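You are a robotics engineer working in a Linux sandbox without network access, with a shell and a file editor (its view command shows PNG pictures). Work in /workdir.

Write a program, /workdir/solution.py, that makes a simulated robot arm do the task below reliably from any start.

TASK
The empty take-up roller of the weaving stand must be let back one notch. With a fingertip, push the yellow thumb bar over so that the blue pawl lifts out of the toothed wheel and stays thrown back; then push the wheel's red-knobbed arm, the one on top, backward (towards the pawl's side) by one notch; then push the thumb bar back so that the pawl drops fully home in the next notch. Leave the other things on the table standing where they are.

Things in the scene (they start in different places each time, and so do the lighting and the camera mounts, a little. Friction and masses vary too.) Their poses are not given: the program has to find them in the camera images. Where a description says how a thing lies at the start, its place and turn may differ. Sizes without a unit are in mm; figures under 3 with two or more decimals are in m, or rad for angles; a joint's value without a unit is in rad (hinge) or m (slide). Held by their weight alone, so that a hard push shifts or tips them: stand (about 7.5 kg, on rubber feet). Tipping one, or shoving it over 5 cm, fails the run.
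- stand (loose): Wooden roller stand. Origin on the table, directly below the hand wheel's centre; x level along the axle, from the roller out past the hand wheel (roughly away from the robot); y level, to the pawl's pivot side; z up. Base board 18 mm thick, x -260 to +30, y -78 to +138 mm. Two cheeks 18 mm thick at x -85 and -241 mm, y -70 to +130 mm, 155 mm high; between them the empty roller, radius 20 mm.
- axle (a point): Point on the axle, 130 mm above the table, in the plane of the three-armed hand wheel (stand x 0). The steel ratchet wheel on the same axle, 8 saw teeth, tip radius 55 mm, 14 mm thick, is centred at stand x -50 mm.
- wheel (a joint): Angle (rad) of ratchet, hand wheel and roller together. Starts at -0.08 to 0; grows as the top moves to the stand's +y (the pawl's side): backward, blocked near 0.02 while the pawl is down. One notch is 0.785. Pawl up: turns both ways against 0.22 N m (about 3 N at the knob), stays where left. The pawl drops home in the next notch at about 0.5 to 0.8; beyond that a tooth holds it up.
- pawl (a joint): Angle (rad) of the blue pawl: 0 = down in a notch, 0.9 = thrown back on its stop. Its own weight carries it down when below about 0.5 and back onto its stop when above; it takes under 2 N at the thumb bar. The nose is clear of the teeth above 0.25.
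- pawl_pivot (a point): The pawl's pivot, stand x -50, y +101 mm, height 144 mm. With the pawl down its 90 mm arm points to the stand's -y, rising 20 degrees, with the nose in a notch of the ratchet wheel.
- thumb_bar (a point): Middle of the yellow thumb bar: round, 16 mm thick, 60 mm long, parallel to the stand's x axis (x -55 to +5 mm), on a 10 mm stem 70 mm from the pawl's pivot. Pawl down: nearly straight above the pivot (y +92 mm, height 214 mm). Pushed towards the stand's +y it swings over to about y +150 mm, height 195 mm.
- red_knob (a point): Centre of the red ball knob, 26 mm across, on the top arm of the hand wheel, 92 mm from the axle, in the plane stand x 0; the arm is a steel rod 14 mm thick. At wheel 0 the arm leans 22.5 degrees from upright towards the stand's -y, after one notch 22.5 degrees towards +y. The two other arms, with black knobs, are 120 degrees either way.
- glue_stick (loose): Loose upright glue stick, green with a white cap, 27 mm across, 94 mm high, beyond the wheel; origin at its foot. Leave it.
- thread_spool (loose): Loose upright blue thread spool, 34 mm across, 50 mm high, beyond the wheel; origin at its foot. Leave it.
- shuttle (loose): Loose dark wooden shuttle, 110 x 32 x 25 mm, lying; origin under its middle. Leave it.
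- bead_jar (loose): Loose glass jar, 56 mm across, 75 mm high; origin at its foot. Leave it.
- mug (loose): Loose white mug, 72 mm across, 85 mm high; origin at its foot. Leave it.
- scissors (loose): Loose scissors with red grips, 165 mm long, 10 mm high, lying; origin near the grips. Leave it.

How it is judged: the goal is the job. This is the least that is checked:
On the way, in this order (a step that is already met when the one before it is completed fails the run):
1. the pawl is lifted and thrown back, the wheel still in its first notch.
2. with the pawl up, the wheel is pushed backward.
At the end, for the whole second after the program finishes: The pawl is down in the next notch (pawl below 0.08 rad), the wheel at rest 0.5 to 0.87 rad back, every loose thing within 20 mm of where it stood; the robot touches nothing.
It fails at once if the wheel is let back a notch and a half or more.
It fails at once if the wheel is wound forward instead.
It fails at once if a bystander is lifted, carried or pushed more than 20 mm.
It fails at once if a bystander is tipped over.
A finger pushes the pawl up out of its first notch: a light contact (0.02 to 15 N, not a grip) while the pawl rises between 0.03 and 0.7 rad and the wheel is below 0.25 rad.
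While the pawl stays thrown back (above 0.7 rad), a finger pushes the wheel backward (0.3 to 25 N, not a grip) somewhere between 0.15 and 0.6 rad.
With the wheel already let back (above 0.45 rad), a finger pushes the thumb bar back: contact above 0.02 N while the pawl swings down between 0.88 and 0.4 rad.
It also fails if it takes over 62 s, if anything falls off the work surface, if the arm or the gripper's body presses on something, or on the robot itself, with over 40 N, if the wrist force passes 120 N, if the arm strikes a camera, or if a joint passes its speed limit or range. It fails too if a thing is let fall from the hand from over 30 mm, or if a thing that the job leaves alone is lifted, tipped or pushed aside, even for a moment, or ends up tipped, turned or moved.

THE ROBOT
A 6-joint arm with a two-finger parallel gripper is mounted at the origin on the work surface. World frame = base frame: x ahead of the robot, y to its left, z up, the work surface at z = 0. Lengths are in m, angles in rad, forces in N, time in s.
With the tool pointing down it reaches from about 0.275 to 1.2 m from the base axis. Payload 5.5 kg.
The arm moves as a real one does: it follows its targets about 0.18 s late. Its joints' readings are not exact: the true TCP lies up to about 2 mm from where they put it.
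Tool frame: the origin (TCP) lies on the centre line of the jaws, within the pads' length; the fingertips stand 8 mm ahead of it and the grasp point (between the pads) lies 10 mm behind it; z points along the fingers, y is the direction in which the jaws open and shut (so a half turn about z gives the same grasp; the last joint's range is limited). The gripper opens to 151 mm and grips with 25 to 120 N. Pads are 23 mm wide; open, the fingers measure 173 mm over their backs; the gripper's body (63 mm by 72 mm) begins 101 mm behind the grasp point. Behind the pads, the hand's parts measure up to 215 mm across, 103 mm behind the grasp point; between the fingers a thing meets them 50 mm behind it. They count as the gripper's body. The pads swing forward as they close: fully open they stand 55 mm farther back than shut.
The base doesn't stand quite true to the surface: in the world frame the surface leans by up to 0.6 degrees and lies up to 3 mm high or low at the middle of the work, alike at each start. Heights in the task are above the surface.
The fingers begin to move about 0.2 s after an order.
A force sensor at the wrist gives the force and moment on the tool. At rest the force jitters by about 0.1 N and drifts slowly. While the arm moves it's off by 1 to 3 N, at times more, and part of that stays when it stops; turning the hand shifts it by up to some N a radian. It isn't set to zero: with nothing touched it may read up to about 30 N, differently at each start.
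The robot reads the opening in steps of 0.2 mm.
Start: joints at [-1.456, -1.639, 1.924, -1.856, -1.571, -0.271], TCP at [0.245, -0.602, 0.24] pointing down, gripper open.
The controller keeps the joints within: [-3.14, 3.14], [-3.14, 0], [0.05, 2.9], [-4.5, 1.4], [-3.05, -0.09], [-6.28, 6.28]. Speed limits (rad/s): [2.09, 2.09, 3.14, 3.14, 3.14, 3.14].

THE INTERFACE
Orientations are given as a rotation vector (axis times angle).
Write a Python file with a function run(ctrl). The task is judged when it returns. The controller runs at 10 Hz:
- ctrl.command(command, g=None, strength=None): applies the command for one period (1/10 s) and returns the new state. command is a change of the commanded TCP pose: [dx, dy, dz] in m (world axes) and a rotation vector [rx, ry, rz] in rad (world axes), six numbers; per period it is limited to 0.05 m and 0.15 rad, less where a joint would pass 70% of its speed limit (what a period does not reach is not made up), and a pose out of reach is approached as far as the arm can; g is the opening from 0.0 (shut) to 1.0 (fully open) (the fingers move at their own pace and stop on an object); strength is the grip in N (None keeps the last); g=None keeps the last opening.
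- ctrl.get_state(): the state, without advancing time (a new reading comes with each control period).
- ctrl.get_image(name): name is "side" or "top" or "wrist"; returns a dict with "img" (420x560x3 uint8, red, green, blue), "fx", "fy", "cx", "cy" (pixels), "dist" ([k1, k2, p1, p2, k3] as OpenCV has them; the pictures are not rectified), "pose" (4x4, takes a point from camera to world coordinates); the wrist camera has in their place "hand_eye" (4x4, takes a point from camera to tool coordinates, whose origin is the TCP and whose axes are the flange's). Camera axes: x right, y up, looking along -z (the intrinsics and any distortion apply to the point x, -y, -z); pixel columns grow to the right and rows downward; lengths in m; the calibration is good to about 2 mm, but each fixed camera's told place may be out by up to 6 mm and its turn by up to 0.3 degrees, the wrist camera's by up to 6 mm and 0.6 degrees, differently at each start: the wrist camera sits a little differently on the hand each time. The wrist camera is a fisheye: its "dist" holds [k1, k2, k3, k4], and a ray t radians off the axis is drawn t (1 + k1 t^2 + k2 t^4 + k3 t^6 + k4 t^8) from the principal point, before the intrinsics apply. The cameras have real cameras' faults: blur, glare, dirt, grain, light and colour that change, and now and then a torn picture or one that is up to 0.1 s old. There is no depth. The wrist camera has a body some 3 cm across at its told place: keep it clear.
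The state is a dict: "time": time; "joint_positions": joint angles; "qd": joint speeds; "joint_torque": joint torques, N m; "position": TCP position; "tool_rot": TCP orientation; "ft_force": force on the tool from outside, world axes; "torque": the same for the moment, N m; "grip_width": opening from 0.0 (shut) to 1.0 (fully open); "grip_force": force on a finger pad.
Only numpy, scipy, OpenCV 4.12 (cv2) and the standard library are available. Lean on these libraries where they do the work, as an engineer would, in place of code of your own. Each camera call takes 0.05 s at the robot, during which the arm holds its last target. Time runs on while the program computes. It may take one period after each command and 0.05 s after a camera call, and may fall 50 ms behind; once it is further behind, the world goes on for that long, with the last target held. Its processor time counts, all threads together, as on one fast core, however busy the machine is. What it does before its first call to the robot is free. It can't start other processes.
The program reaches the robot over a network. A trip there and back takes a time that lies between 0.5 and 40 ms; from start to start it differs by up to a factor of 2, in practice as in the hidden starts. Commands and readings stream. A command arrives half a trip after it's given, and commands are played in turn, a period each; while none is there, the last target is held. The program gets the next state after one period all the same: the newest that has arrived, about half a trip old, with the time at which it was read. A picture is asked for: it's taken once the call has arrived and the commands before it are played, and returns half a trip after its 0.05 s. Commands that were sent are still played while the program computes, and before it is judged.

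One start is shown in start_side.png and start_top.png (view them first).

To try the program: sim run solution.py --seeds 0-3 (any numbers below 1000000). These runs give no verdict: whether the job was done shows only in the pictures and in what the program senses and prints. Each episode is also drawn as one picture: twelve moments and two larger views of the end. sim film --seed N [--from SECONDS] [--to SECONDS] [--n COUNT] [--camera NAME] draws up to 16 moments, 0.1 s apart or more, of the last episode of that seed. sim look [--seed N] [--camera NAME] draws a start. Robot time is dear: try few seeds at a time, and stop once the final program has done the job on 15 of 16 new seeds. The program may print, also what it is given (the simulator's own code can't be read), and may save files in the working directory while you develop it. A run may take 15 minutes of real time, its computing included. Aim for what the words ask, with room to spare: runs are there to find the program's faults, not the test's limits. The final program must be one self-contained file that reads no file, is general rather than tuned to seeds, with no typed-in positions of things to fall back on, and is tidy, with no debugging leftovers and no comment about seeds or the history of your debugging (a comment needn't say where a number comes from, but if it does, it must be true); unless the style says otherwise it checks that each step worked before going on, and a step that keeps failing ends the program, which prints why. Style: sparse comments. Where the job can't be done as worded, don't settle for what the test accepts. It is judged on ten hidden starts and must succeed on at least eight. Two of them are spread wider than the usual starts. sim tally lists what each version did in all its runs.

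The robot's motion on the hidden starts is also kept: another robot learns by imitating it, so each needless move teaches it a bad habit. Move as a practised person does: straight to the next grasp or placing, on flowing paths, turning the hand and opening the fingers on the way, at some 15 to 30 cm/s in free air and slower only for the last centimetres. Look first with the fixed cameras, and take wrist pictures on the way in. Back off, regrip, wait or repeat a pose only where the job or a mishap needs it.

```bash
cd /workdir; ls -la; sim --help; nproc; python3 -c "import cv2,scipy,numpy;print(cv2.__version__,scipy.__version__,numpy.__version__)"
```

View /workdir/start_side.png

View /workdir/start_top.png

```text
total 504
drwxr-xr-x  3 agent agent   4096 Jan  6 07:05 .
drwxr-xr-x 23 root  root    4096 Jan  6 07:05 ..
drwxr-xr-x  2 agent agent   4096 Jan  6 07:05 pics
-rw-r--r--  1 agent agent 272844 Jan  1  1970 start_side.png
-rw-r--r--  1 agent agent 227674 Jan  1  1970 start_top.png
usage: sim [-h] {run,look,film,tally} ...

positional arguments:
  {run,look,film,tally}

options:
  -h, --help            show this help message and exit
4
4.12.0 1.16.1 2.3.5
```

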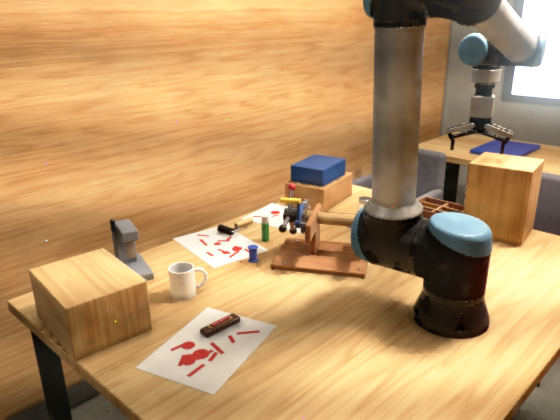

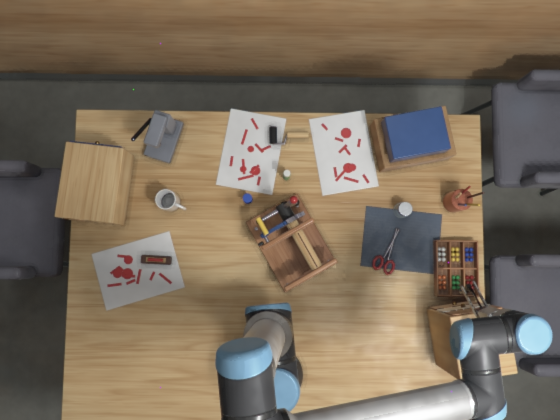

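```bash
cd /workdir; for c in run look film tally; do sim $c --help; done; ls pics
python3 -c "
import cv2
a=cv2.imread('start_top.png')[170:310,220:360];b=cv2.imread('start_side.png')[160:300,240:380]
cv2.imwrite('z.png',cv2.hconcat([cv2.resize(x,None,fx=5,fy=5,interpolation=cv2.INTER_CUBIC) for x in (a,b)]))"
```

View /workdir/z.png

```text
usage: sim run [-h] [--seeds SEEDS] [--film] program

positional arguments:
  program

options:
  -h, --help     show this help message and exit
  --seeds SEEDS
  --film
usage: sim look [-h] [--seed SEED] [--camera CAMERA]

options:
  -h, --help       show this help message and exit
  --seed SEED
  --camera CAMERA
usage: sim film [-h] [--seed SEED] [--from START] [--to STOP] [--n N]
                [--camera CAMERA]

options:
  -h, --help       show this help message and exit
  --seed SEED
  --from START
  --to STOP
  --n N
  --camera CAMERA
usage: sim tally [-h] [program]

positional arguments:
  program

options:
  -h, --help  show this help message and exit
```

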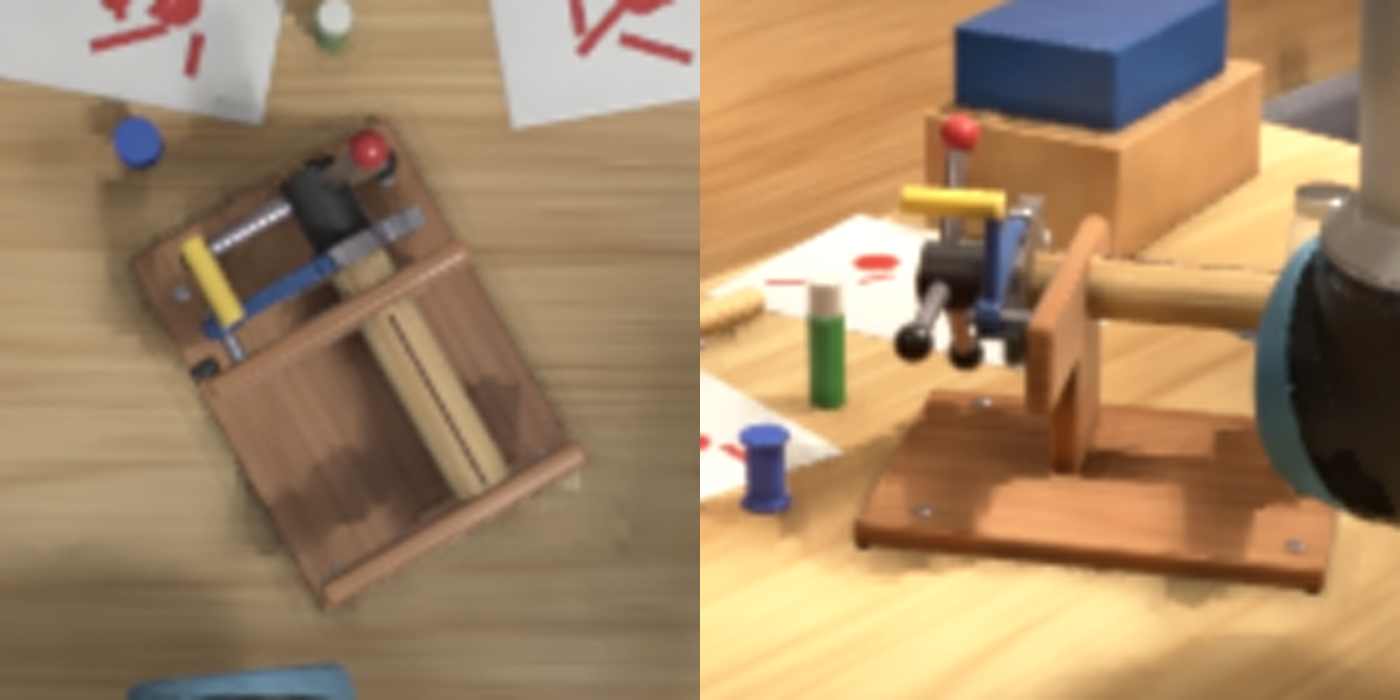

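```bash
cd /workdir; mkdir -p d; cat > probe0.py <<'E'
import pickle,numpy as np,os
def run(ctrl):
    s=ctrl.get_state(); print(s)
    ims={n:ctrl.get_image(n) for n in('top','side','wrist')}
    for n,i in ims.items(): print(n,{k:v for k,v in i.items() if k!='img'})
    k=len(os.listdir('d'))
    pickle.dump((s,ims),open('d/start_%d.pkl'%k,'wb'))
E
sim run probe0.py --seeds 0; ls d pics; sim look --seed 1; sim look --seed 1 --camera wrist; ls pics
```

```text
seed 0: ran (1.51 s)
  peaks (forces smoothed over 0.04 s; joint_speed as a share of its limit): {'wrist_N': 0.03, 'joint_speed': 0.0}
  printed:
    {'time': 0.0, 'joint_positions': array([-1.45602402, -1.63871322,  1.92424592, -1.85629075, -1.57080013,
           -0.27106263]), 'qd': array([ 0.00137139, -0.00065083, -0.00233301, -0.00108633, -0.00149564,
           -0.00011716]), 'joint_torque': array([ 3.89240701e-02, -3.98646763e+01, -4.72733878e+01, -4.54371500e+00,
            1.24845792e-02,  1.66734540e-03]), 'position': array([ 0.24457395, -0.60221849,  0.23998737]), 'tool_rot': array([-2.60611111e+00,  1.75431525e+00,  4.36056274e-05]), 'ft_force': array([  7.5661816 ,  14.68581334, -24.60789767]), 'torque': array([ 0.47832117, -0.02303169,  0.13404499]), 'grip_force': 0.0, 'grip_width': 0.9998938992042441}
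    top {'fx': 529.9583333333334, 'fy': 529.4683333333334, 'cx': 280.16499999999996, 'cy': 204.73999999999998, 'dist': array([0., 0., 0., 0., 0.]), 'pose': array([[-0.00735058,  0.99501924, -0.09941166,  0.41039354],
           [-0.99996653, -0.00767123, -0.00284357, -0.00600861],
           [-0.00359202,  0.09938743,  0.99504233,  1.89324462],
           [ 0.        ,  0.        ,  0.        ,  1.        ]])}
    side {'fx': 535.5583333333334, 'fy': 534.8816666666668, 'cx': 279.03333333333336, 'cy': 215.23999999999998, 'dist': array([0., 0., 0., 0., 0.]), 'pose': array([[-0.72186944,  0.25715759, -0.64247528, -0.4960976 ],
           [-0.69182399, -0.24555522,  0.67903034,  1.14297938],
           [ 0.01685465,  0.93465106,  0.3551666 ,  0.73535088],
           [ 0.        ,  0.        ,  0.        ,  1.        ]])}
    wrist {'fx': 366.8875, 'fy': 366.625, 'cx': 279.5, 'cy': 209.5, 'dist': array([-0.012,  0.   ,  0.   ,  0.   ]), 'hand_eye': array([[-1.56281449e-04,  9.42441406e-01,  3.34371307e-01,
             8.98821372e-02],
           [ 9.99999512e-01,  4.73565180e-04, -8.67377239e-04,
             3.52736518e-03],
           [-9.75798833e-04,  3.34371009e-01, -9.42441020e-01,
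            -2.15325112e-01],
           [ 0.00000000e+00,  0.00000000e+00,  0.00000000e+00,
             1.00000000e+00]])}
1 run
d:
start_0.pkl

pics:
picture: /workdir/pics/look_1.png
picture: /workdir/pics/look_2.png
look_1.png
look_2.png
```

View /workdir/pics/look_1.png

View /workdir/pics/look_2.png

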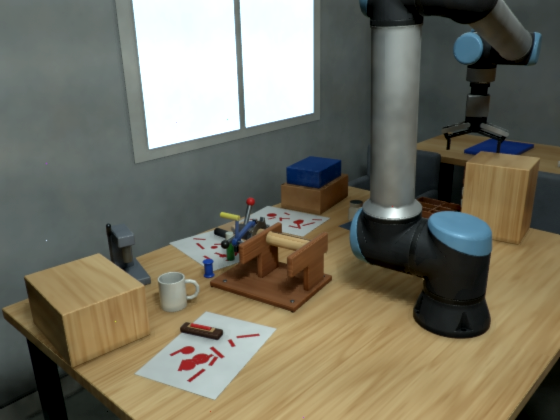

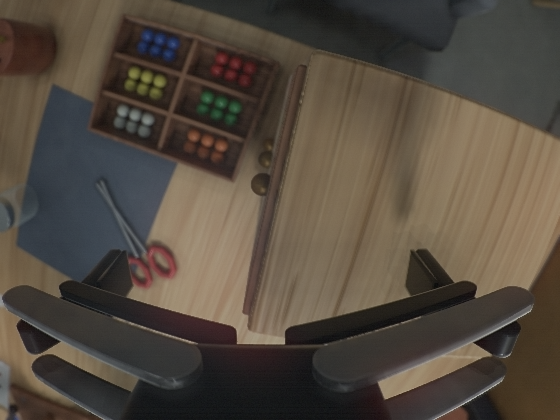

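```bash
cd /workdir; mkdir -p looks; time (for s in $(seq 0 23); do for c in top side; do p=$(sim look --seed $s --camera $c | awk '{print $2}'); mv $p looks/${c}_$s.png; done; done)
python3 -c "
import cv2,numpy as np
for c,sl in (('top',np.s_[110:340,160:420]),('side',np.s_[130:360,150:410])):
  im=[cv2.imread(f'looks/{c}_{s}.png')[sl] for s in range(24)]
  cv2.imwrite(c+'_m.png',cv2.vconcat([cv2.hconcat(im[i:i+6]) for i in range(0,24,6)]))"
```

View /workdir/top_m.png

View /workdir/side_m.png

```text

real	1m6.315s
user	0m1.452s
sys	0m0.346s
```

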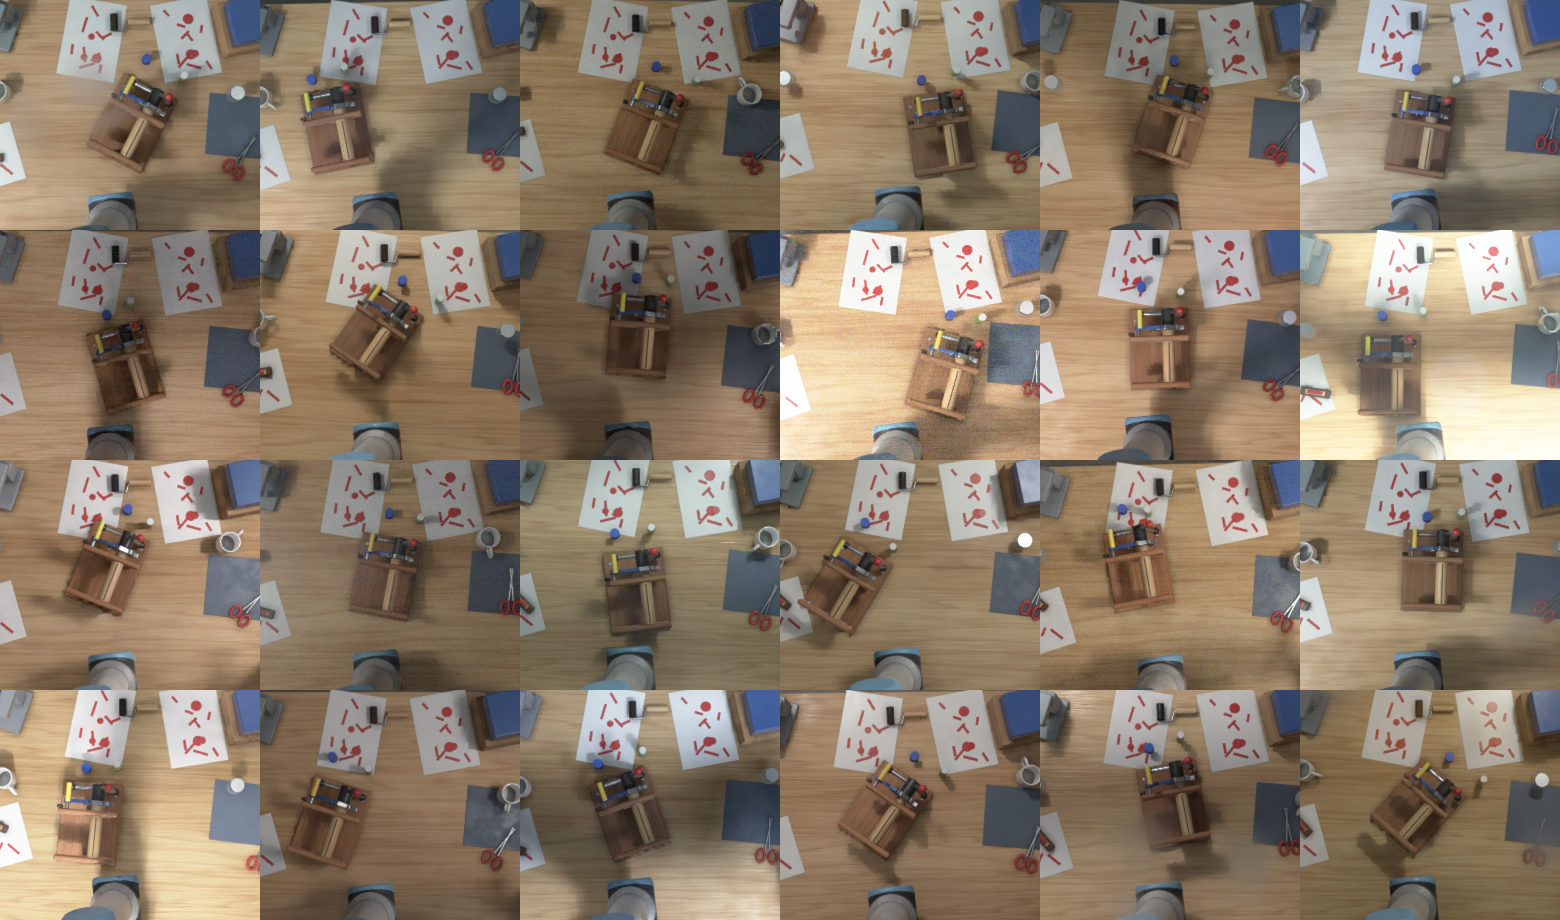

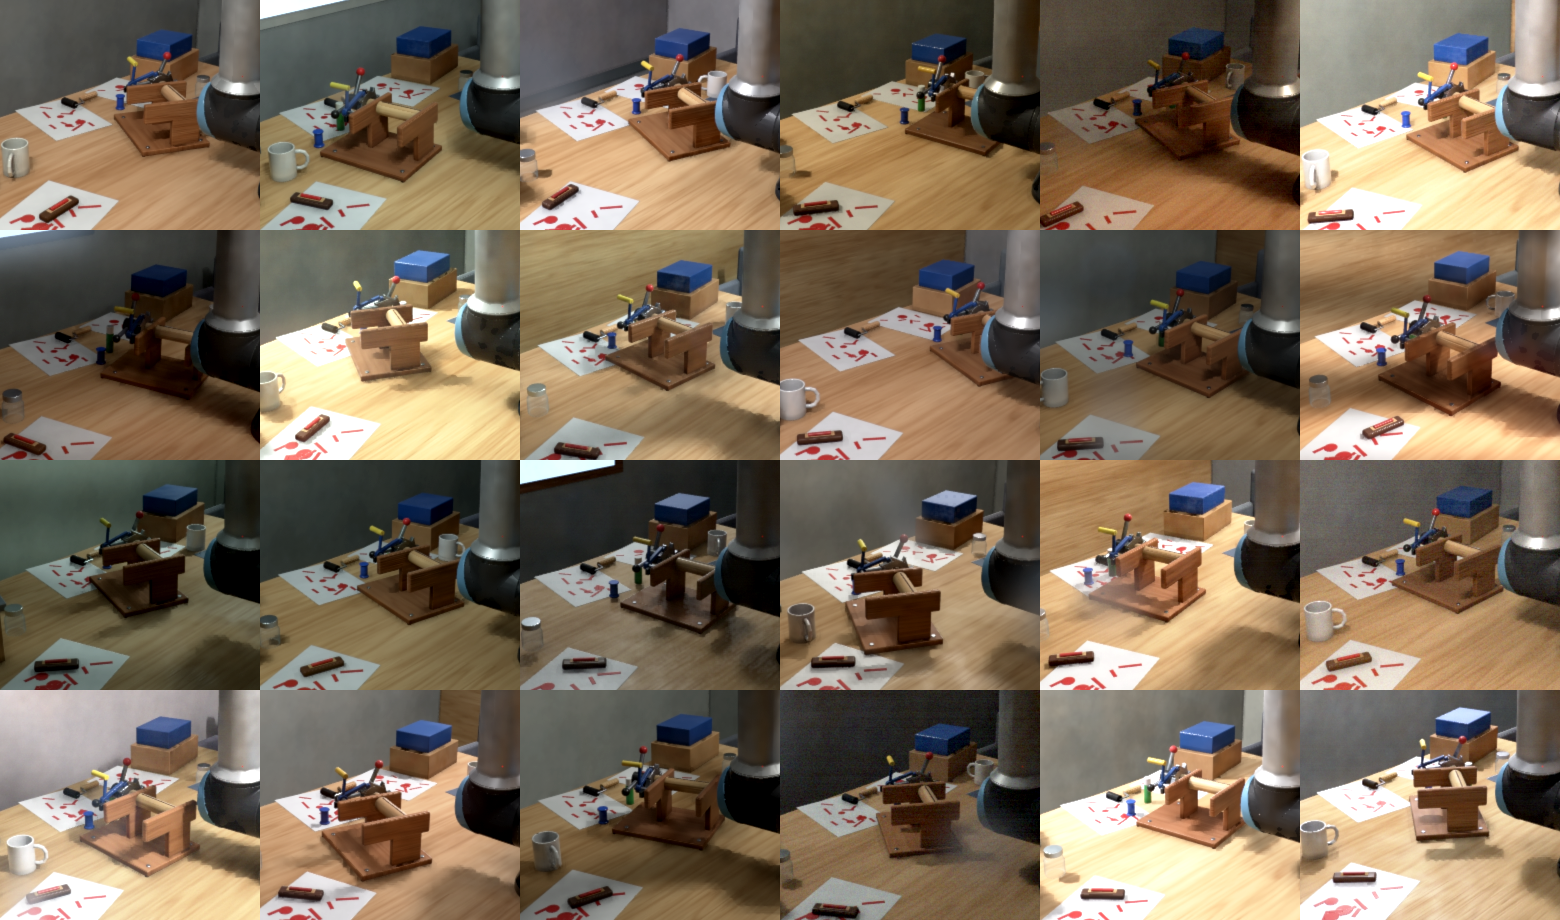

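```bash
cd /workdir; (for s in $(seq 24 79); do p=$(sim look --seed $s --camera top | awk '{print $2}'); mv $p looks/top_$s.png; done)
cat > t1.py <<'E'
import cv2,numpy as np,pickle
s,ims=pickle.load(open('d/start_0.pkl','rb'))
def maps(img):
    r,g,b=cv2.split(img.astype(np.float32))
    t=r+g+b+30
    return (r-np.maximum(g,b)-np.abs(g-b))/t, (g-b-np.abs(r-g))/t, (b-r)/t
rows=[]
for s in (0,4,6,8,9,11,12,15,16,20):
    im=cv2.imread(f'looks/top_{s}.png')[150:270,190:350]
    m=maps(im[...,::-1])
    rows.append(cv2.hconcat([im]+[cv2.cvtColor(np.clip(x*500+100,0,255).astype(np.uint8),8) for x in m]))
cv2.imwrite('z.png',cv2.resize(cv2.hconcat([cv2.vconcat(rows[:5]),cv2.vconcat(rows[5:])]),None,fx=1.5,fy=1.5))
E
python3 t1.py
```

View /workdir/z.png

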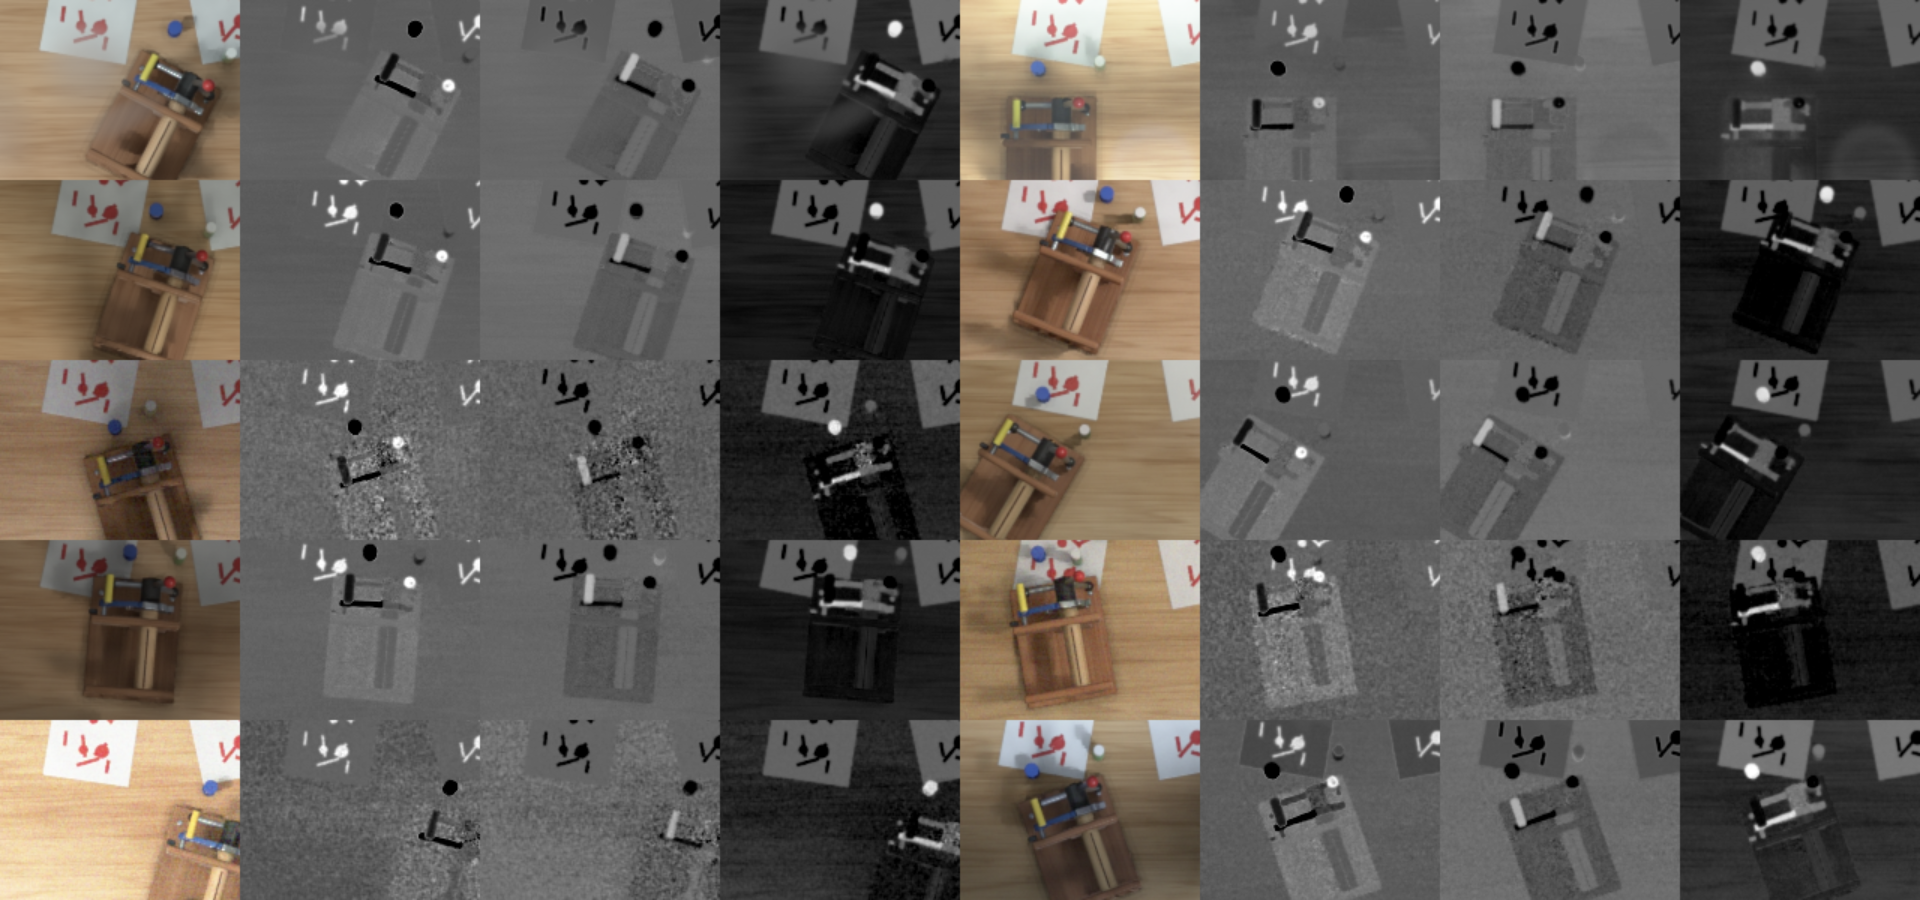

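```bash
cd /workdir; cat > t2.py <<'E'
import cv2,numpy as np,pickle
s,ims=pickle.load(open('d/start_0.pkl','rb'))
cv2.imwrite('z.png',cv2.hconcat([cv2.resize(x[...,::-1],None,fx=4,fy=4,interpolation=cv2.INTER_CUBIC) for x in (ims['top']['img'][220:420,380:560],ims['side']['img'][70:270,380:560])]))
E
python3 t2.py
```

View /workdir/z.png

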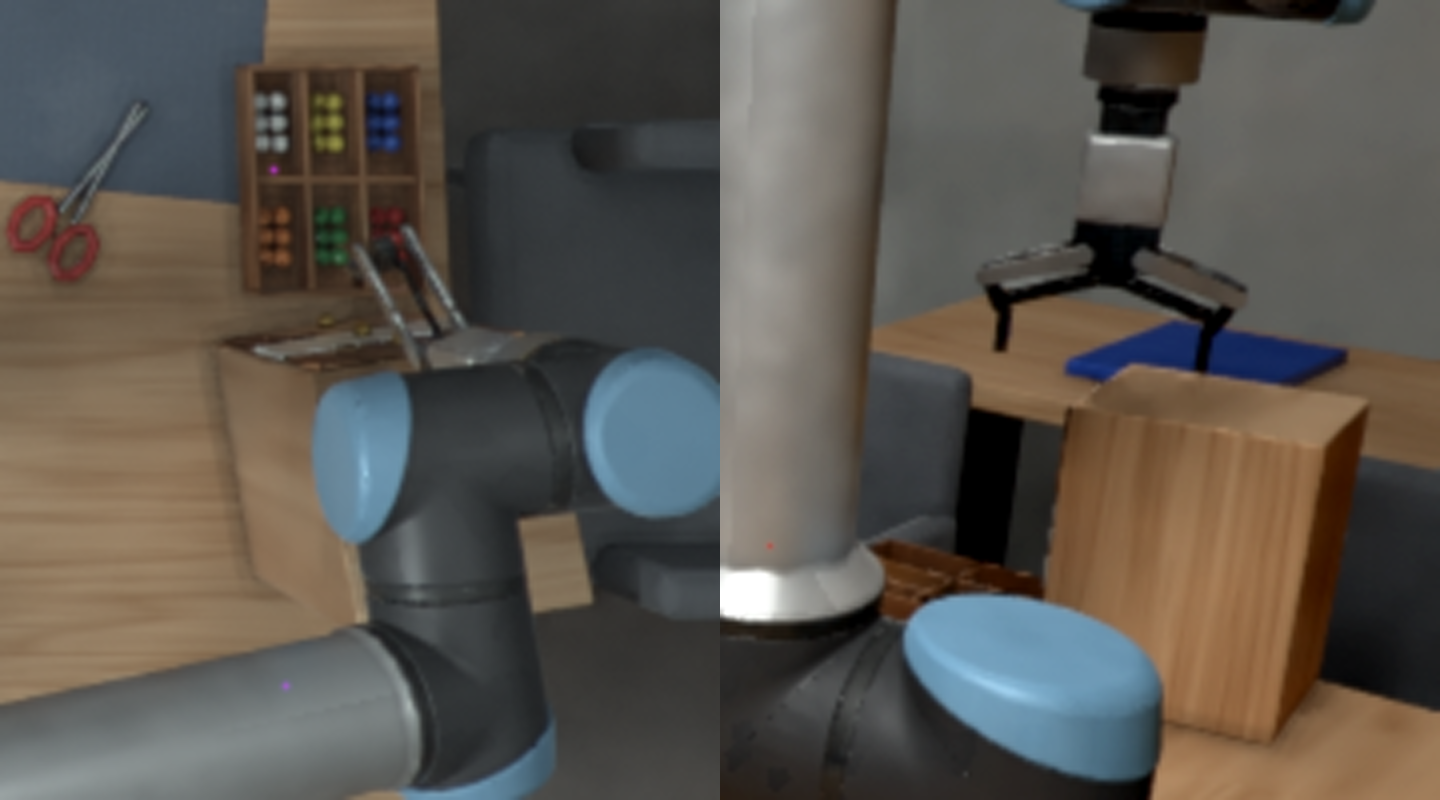

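```bash
cd /workdir; cat > t3.py <<'E'
import numpy as np,pickle
s,ims=pickle.load(open('d/start_0.pkl','rb'));c=ims['side']
def ray(u,v): return c['pose'][:3,:3]@[(u-c['cx'])/c['fx'],-(v-c['cy'])/c['fy'],-1]
o=c['pose'][:3,3];r=ray(518,255);p=o-r*o[2]/r[2];print(p)
r=ray(531,182);t=np.linalg.norm(p[:2]-o[:2])/np.linalg.norm(r[:2]);h=(o+t*r)[2];print(h)
for uv in((531,182),(542,170),(483,161),(468,172)):
    r=ray(*uv);print(o+r*(h-o[2])/r[2])
E
python3 t3.py
cat > loc.py <<'E'
import cv2,numpy as np
from scipy.spatial.transform import Rotation
from scipy.optimize import minimize
from scipy import ndimage
AXLE = np.array([0.0, 0.0, 0.130])
PIVOT = np.array([-0.025, 0.101, 0.144])
def knob_at(wheel):
    a = wheel - np.pi / 8
    return AXLE + 0.092 * np.array([0.0, np.sin(a), np.cos(a)])
def bar_at(pawl):
    a = pawl - np.arctan2(9, 70)
    return PIVOT + 0.0705 * np.array([0.0, np.sin(a), np.cos(a)])

def colour_maps(img):
    r, g, b = cv2.split(cv2.GaussianBlur(img.astype(np.float32), (0, 0), 0.7))
    total = r + g + b + 30
    return {"red": (r - np.maximum(g, b) - abs(g - b)) / total,
            "yellow": (g - b - abs(r - g)) / total,
            "blue": (b - r) / total}
class Picture:
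    def __init__(s, shot):
        s.maps=colour_maps(shot['img']); s.pose=shot['pose']
        s.f=np.array([shot['fx'],shot['fy']]);s.c=np.array([shot['cx'],shot['cy']])
    def project(s,p):
        q=(p-s.pose[:3,3])@s.pose[:3,:3]*[1,-1,-1]
        return q[...,:2]/q[...,2:]*s.f+s.c
    def sample(s,colour,p):
        uv=s.project(p).astype(np.float32)
        return cv2.remap(s.maps[colour],uv,None,cv2.INTER_LINEAR,borderMode=cv2.BORDER_REPLICATE)
def place(poses,pts):
    x,y,yaw=np.atleast_2d(poses).T[...,None]
    c,s=np.cos(yaw),np.sin(yaw)
    return np.stack(np.broadcast_arrays(x+c*pts[:,0]-s*pts[:,1],y+s*pts[:,0]+c*pts[:,1],pts[:,2]),-1)
def parts():
    ring=np.array([[np.cos(a),np.sin(a),0] for a in np.arange(8)*np.pi/4])
    k=knob_at(-.04); X,Y=np.eye(3)[:2]
    bar=bar_at(0)+np.outer(np.linspace(-.024,.024,5),X)
    arm=np.linspace([-.05,.075,.158],[-.05,.03,.174],5)
    return [('red',k+.007*ring,k+.02*ring),
     ('yellow',bar,np.vstack([bar+.015*Y,bar-.015*Y,bar[0]-.013*X,bar[-1]+.013*X])),
     ('blue',arm,np.vstack([arm+.014*X,arm-.014*X]))]
PARTS=parts()
def contrast(pic,poses):
    return np.array([pic.sample(c,place(poses,i)).mean(1)-pic.sample(c,place(poses,o)).mean(1) for c,i,o in PARTS])
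def locate(pic):
    gx,gy=np.meshgrid(np.arange(.25,1.0,.004),np.arange(-.5,.5,.004))
    plane=np.dstack([gx,gy,np.full_like(gx,bar_at(0)[2])])
    m=pic.sample('yellow',plane); m=cv2.GaussianBlur(m,(0,0),1.5)-cv2.GaussianBlur(m,(0,0),6)
    pk=np.flatnonzero(m==ndimage.maximum_filter(m,5)); pk=pk[np.argsort(-m.flat[pk])[:12]]
    yaws=np.arange(-np.pi,np.pi,.06)
    poses=[]
    for p in plane.reshape(-1,3)[pk]:
        for dx in(-.016,-.008,0,.008,.016):
            q=np.c_[np.tile(p[:2],(len(yaws),1)),yaws]
            poses.append(np.c_[place(q,-(bar_at(0)+[dx,0,0])[None])[:,0,:2],yaws])
    poses=np.vstack(poses)
    sc=lambda P:np.cbrt(np.clip(contrast(pic,P),.002,None).prod(0))
    S=sc(poses);best=poses[S.argmax()]
    other=S[np.linalg.norm((poses-best)*[1,1,.1],axis=1)>.05].max()
    g=np.mgrid[-3:4,-3:4,-3:4].reshape(3,-1).T*[1,1,10]
    for st in(.002,.0007):
        P=best+g*st;S=sc(P);best=P[S.argmax()]
    return best,S.max(),other,contrast(pic,best).ravel()
if __name__=='__main__':
    import pickle,time
    c=pickle.load(open('d/start_0.pkl','rb'))[1]['top'];T=[]
    for s in range(80):
        im=cv2.imread(f'looks/top_{s}.png');t=time.time();pic=Picture(dict(c,img=im[...,::-1]));b,S,o,cc=locate(pic)
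        print(s,b.round(3),round(S,3),round(o,3),cc.round(2),round(time.time()-t,3))
        u=pic.project(place(b,np.array([knob_at(-.04),bar_at(0),[-.03,.03,.2]]))[0])
        im=cv2.resize(im,None,fx=2,fy=2)
        for p in u[:2]: cv2.circle(im,tuple(int(x) for x in p*2+1),1,(0,255,0),-1)
        T.append(cv2.getRectSubPix(im,(140,140),tuple(u[2]*2)))
    cv2.imwrite('z.png',cv2.vconcat([cv2.hconcat(T[i:i+10]) for i in range(0,80,10)]))
E
python3 loc.py
```

View /workdir/z.png

```text
[ 0.03499904 -0.56611162  0.        ]
0.2510069998776038
[ 0.037964   -0.56518745  0.251007  ]
[ 0.06408646 -0.73678372  0.251007  ]
[ 0.25459358 -0.7019715   0.251007  ]
[ 0.22699538 -0.52597226  0.251007  ]
0 [ 0.59  -0.122 -0.495] 0.271 0.051 [0.28 0.19 0.36] 0.025
1 [0.598 0.145 0.171] 0.255 0.05 [0.27 0.2  0.31] 0.02
2 [ 0.582 -0.093 -0.389] 0.213 0.061 [0.28 0.14 0.26] 0.021
3 [ 0.579 -0.148  0.131] 0.235 0.055 [0.26 0.15 0.32] 0.019
4 [ 0.604 -0.107 -0.342] 0.253 0.071 [0.29 0.16 0.36] 0.02
5 [ 0.568 -0.05  -0.182] 0.215 0.058 [0.22 0.16 0.28] 0.02
6 [ 0.569 -0.013  0.285] 0.244 0.064 [0.23 0.18 0.36] 0.021
7 [ 0.649 -0.075 -0.602] 0.245 0.106 [0.3  0.16 0.31] 0.021
8 [ 0.669 -0.037 -0.102] 0.261 0.071 [0.3  0.18 0.34] 0.021
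9 [ 0.528 -0.216 -0.302] 0.226 0.057 [0.23 0.17 0.31] 0.023
10 [ 0.626 -0.027 -0.002] 0.275 0.061 [0.27 0.21 0.37] 0.023
11 [ 0.537  0.075 -0.022] 0.174 0.049 [0.17 0.16 0.19] 0.02
12 [ 0.648 -0.029 -0.395] 0.251 0.104 [0.27 0.17 0.33] 0.021
13 [ 0.626 -0.069 -0.209] 0.197 0.102 [0.28 0.13 0.21] 0.024
14 [ 0.587 -0.006  0.118] 0.239 0.059 [0.28 0.16 0.31] 0.021
15 [ 0.578  0.105 -0.522] 0.254 0.074 [0.28 0.17 0.34] 0.02
16 [0.672 0.07  0.157] 0.258 0.082 [0.24 0.18 0.4 ] 0.02
17 [ 0.653 -0.077 -0.049] 0.237 0.097 [0.28 0.16 0.29] 0.02
18 [ 0.575  0.072 -0.082] 0.236 0.095 [0.23 0.17 0.32] 0.024
19 [ 0.568  0.11  -0.322] 0.226 0.098 [0.27 0.12 0.38] 0.023
20 [0.611 0.042 0.312] 0.255 0.056 [0.25 0.19 0.35] 0.02
21 [ 0.588 -0.041 -0.602] 0.219 0.051 [0.26 0.13 0.31] 0.02
22 [ 0.651 -0.051  0.178] 0.247 0.064 [0.29 0.16 0.32] 0.02
23 [ 0.584 -0.093 -0.729] 0.23 0.064 [0.26 0.15 0.32] 0.02
24 [ 0.587 -0.167 -0.389] 0.235 0.126 [0.3  0.16 0.28] 0.02
25 [ 0.578 -0.223  0.078] 0.183 0.071 [0.22 0.12 0.24] 0.021
26 [0.62  0.02  0.484] 0.229 0.06 [0.23 0.18 0.28] 0.019
27 [ 0.676 -0.177 -0.595] 0.232 0.09 [0.25 0.16 0.31] 0.019
28 [ 0.604  0.149 -0.195] 0.218 0.067 [0.31 0.1  0.35] 0.021
29 [ 0.541  0.062 -0.176] 0.24 0.1 [0.3  0.16 0.29] 0.019
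30 [ 0.657 -0.11   0.245] 0.277 0.075 [0.29 0.2  0.37] 0.02
31 [ 0.636 -0.037  0.205] 0.228 0.058 [0.28 0.14 0.29] 0.023
32 [0.608 0.029 0.271] 0.186 0.043 [0.25 0.15 0.17] 0.02
33 [0.653 0.047 0.118] 0.272 0.108 [0.27 0.18 0.42] 0.021
34 [0.539 0.148 0.164] 0.243 0.086 [0.31 0.13 0.34] 0.021
35 [ 0.541 -0.19  -0.195] 0.23 0.097 [0.25 0.16 0.3 ] 0.021
36 [0.65  0.1   0.417] 0.225 0.071 [0.23 0.16 0.31] 0.02
37 [ 0.64  -0.036 -0.215] 0.263 0.109 [0.29 0.22 0.29] 0.02
38 [ 0.666 -0.078  0.458] 0.25 0.063 [0.26 0.18 0.34] 0.02
39 [ 0.566  0.038 -0.222] 0.103 0.053 [0.11 0.09 0.11] 0.021
40 [ 0.53   0.03  -0.515] 0.268 0.065 [0.29 0.21 0.32] 0.02
41 [0.688 0.118 0.258] 0.164 0.066 [0.14 0.15 0.22] 0.02
42 [ 0.593 -0.139 -0.322] 0.227 0.068 [0.27 0.14 0.31] 0.022
43 [ 0.607 -0.24   0.111] 0.265 0.053 [0.31 0.19 0.32] 0.021
44 [ 0.569 -0.101  0.118] 0.225 0.057 [0.25 0.17 0.27] 0.022
45 [ 0.578 -0.144 -0.202] 0.249 0.077 [0.28 0.16 0.35] 0.023
46 [ 0.628 -0.09  -0.175] 0.255 0.056 [0.27 0.17 0.35] 0.021
47 [0.611 0.084 0.065] 0.153 0.045 [0.16 0.12 0.2 ] 0.02
48 [0.661 0.105 0.585] 0.217 0.114 [0.23 0.15 0.29] 0.02
49 [0.623 0.011 0.417] 0.254 0.062 [0.29 0.16 0.36] 0.02
50 [ 0.648 -0.104 -0.109] 0.272 0.058 [0.28 0.19 0.37] 0.021
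51 [ 0.549 -0.155 -0.682] 0.234 0.112 [0.3  0.13 0.33] 0.02
52 [ 0.554  0.043 -0.249] 0.256 0.11 [0.31 0.16 0.35] 0.02
53 [ 0.6   -0.077  0.392] 0.232 0.077 [0.25 0.16 0.32] 0.02
54 [ 0.667 -0.112 -0.195] 0.266 0.091 [0.3  0.17 0.36] 0.02
55 [ 0.575  0.057 -0.362] 0.245 0.083 [0.23 0.18 0.35] 0.02
56 [ 0.617 -0.176 -0.096] 0.261 0.046 [0.27 0.19 0.36] 0.02
57 [ 0.625 -0.041 -0.336] 0.273 0.055 [0.28 0.21 0.35] 0.021
58 [0.655 0.128 0.018] 0.206 0.055 [0.24 0.12 0.31] 0.019
59 [ 0.684  0.076 -0.175] 0.161 0.05 [0.15 0.1  0.27] 0.021
60 [ 0.568 -0.252  0.165] 0.223 0.038 [0.28 0.15 0.27] 0.02
61 [0.562 0.125 0.165] 0.234 0.059 [0.21 0.18 0.34] 0.021
62 [ 0.676 -0.091 -0.415] 0.226 0.097 [0.27 0.13 0.33] 0.021
63 [ 0.614  0.054 -0.283] 0.264 0.08 [0.27 0.19 0.35] 0.02
64 [0.619 0.067 0.265] 0.232 0.098 [0.28 0.16 0.29] 0.02
65 [ 0.644 -0.024 -0.515] 0.257 0.072 [0.28 0.17 0.37] 0.023
66 [ 0.661 -0.002  0.264] 0.281 0.069 [0.29 0.19 0.4 ] 0.02
67 [ 0.608 -0.038  0.078] 0.259 0.072 [0.36 0.17 0.29] 0.021
68 [ 0.623 -0.055 -0.009] 0.175 0.099 [0.14 0.15 0.25] 0.022
69 [ 0.593 -0.02   0.171] 0.243 0.078 [0.28 0.14 0.37] 0.023
70 [ 0.595 -0.029  0.418] 0.262 0.1 [0.28 0.16 0.4 ] 0.021
71 [0.661 0.041 0.018] 0.214 0.059 [0.26 0.15 0.25] 0.023
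72 [ 0.471 -0.269 -0.482] 0.142 0.051 [0.22 0.1  0.13] 0.02
73 [0.667 0.009 0.238] 0.251 0.087 [0.29 0.16 0.34] 0.02
74 [0.612 0.134 0.645] 0.213 0.084 [0.24 0.14 0.29] 0.021
75 [ 0.605 -0.096  0.558] 0.192 0.07 [0.17 0.18 0.23] 0.02
76 [ 0.598 -0.034  0.058] 0.177 0.064 [0.19 0.13 0.22] 0.02
77 [ 0.554  0.043 -0.049] 0.222 0.116 [0.26 0.15 0.28] 0.021
78 [0.651 0.101 0.091] 0.194 0.079 [0.25 0.13 0.23] 0.021
79 [ 0.626 -0.199 -0.402] 0.247 0.054 [0.26 0.17 0.34] 0.024
```

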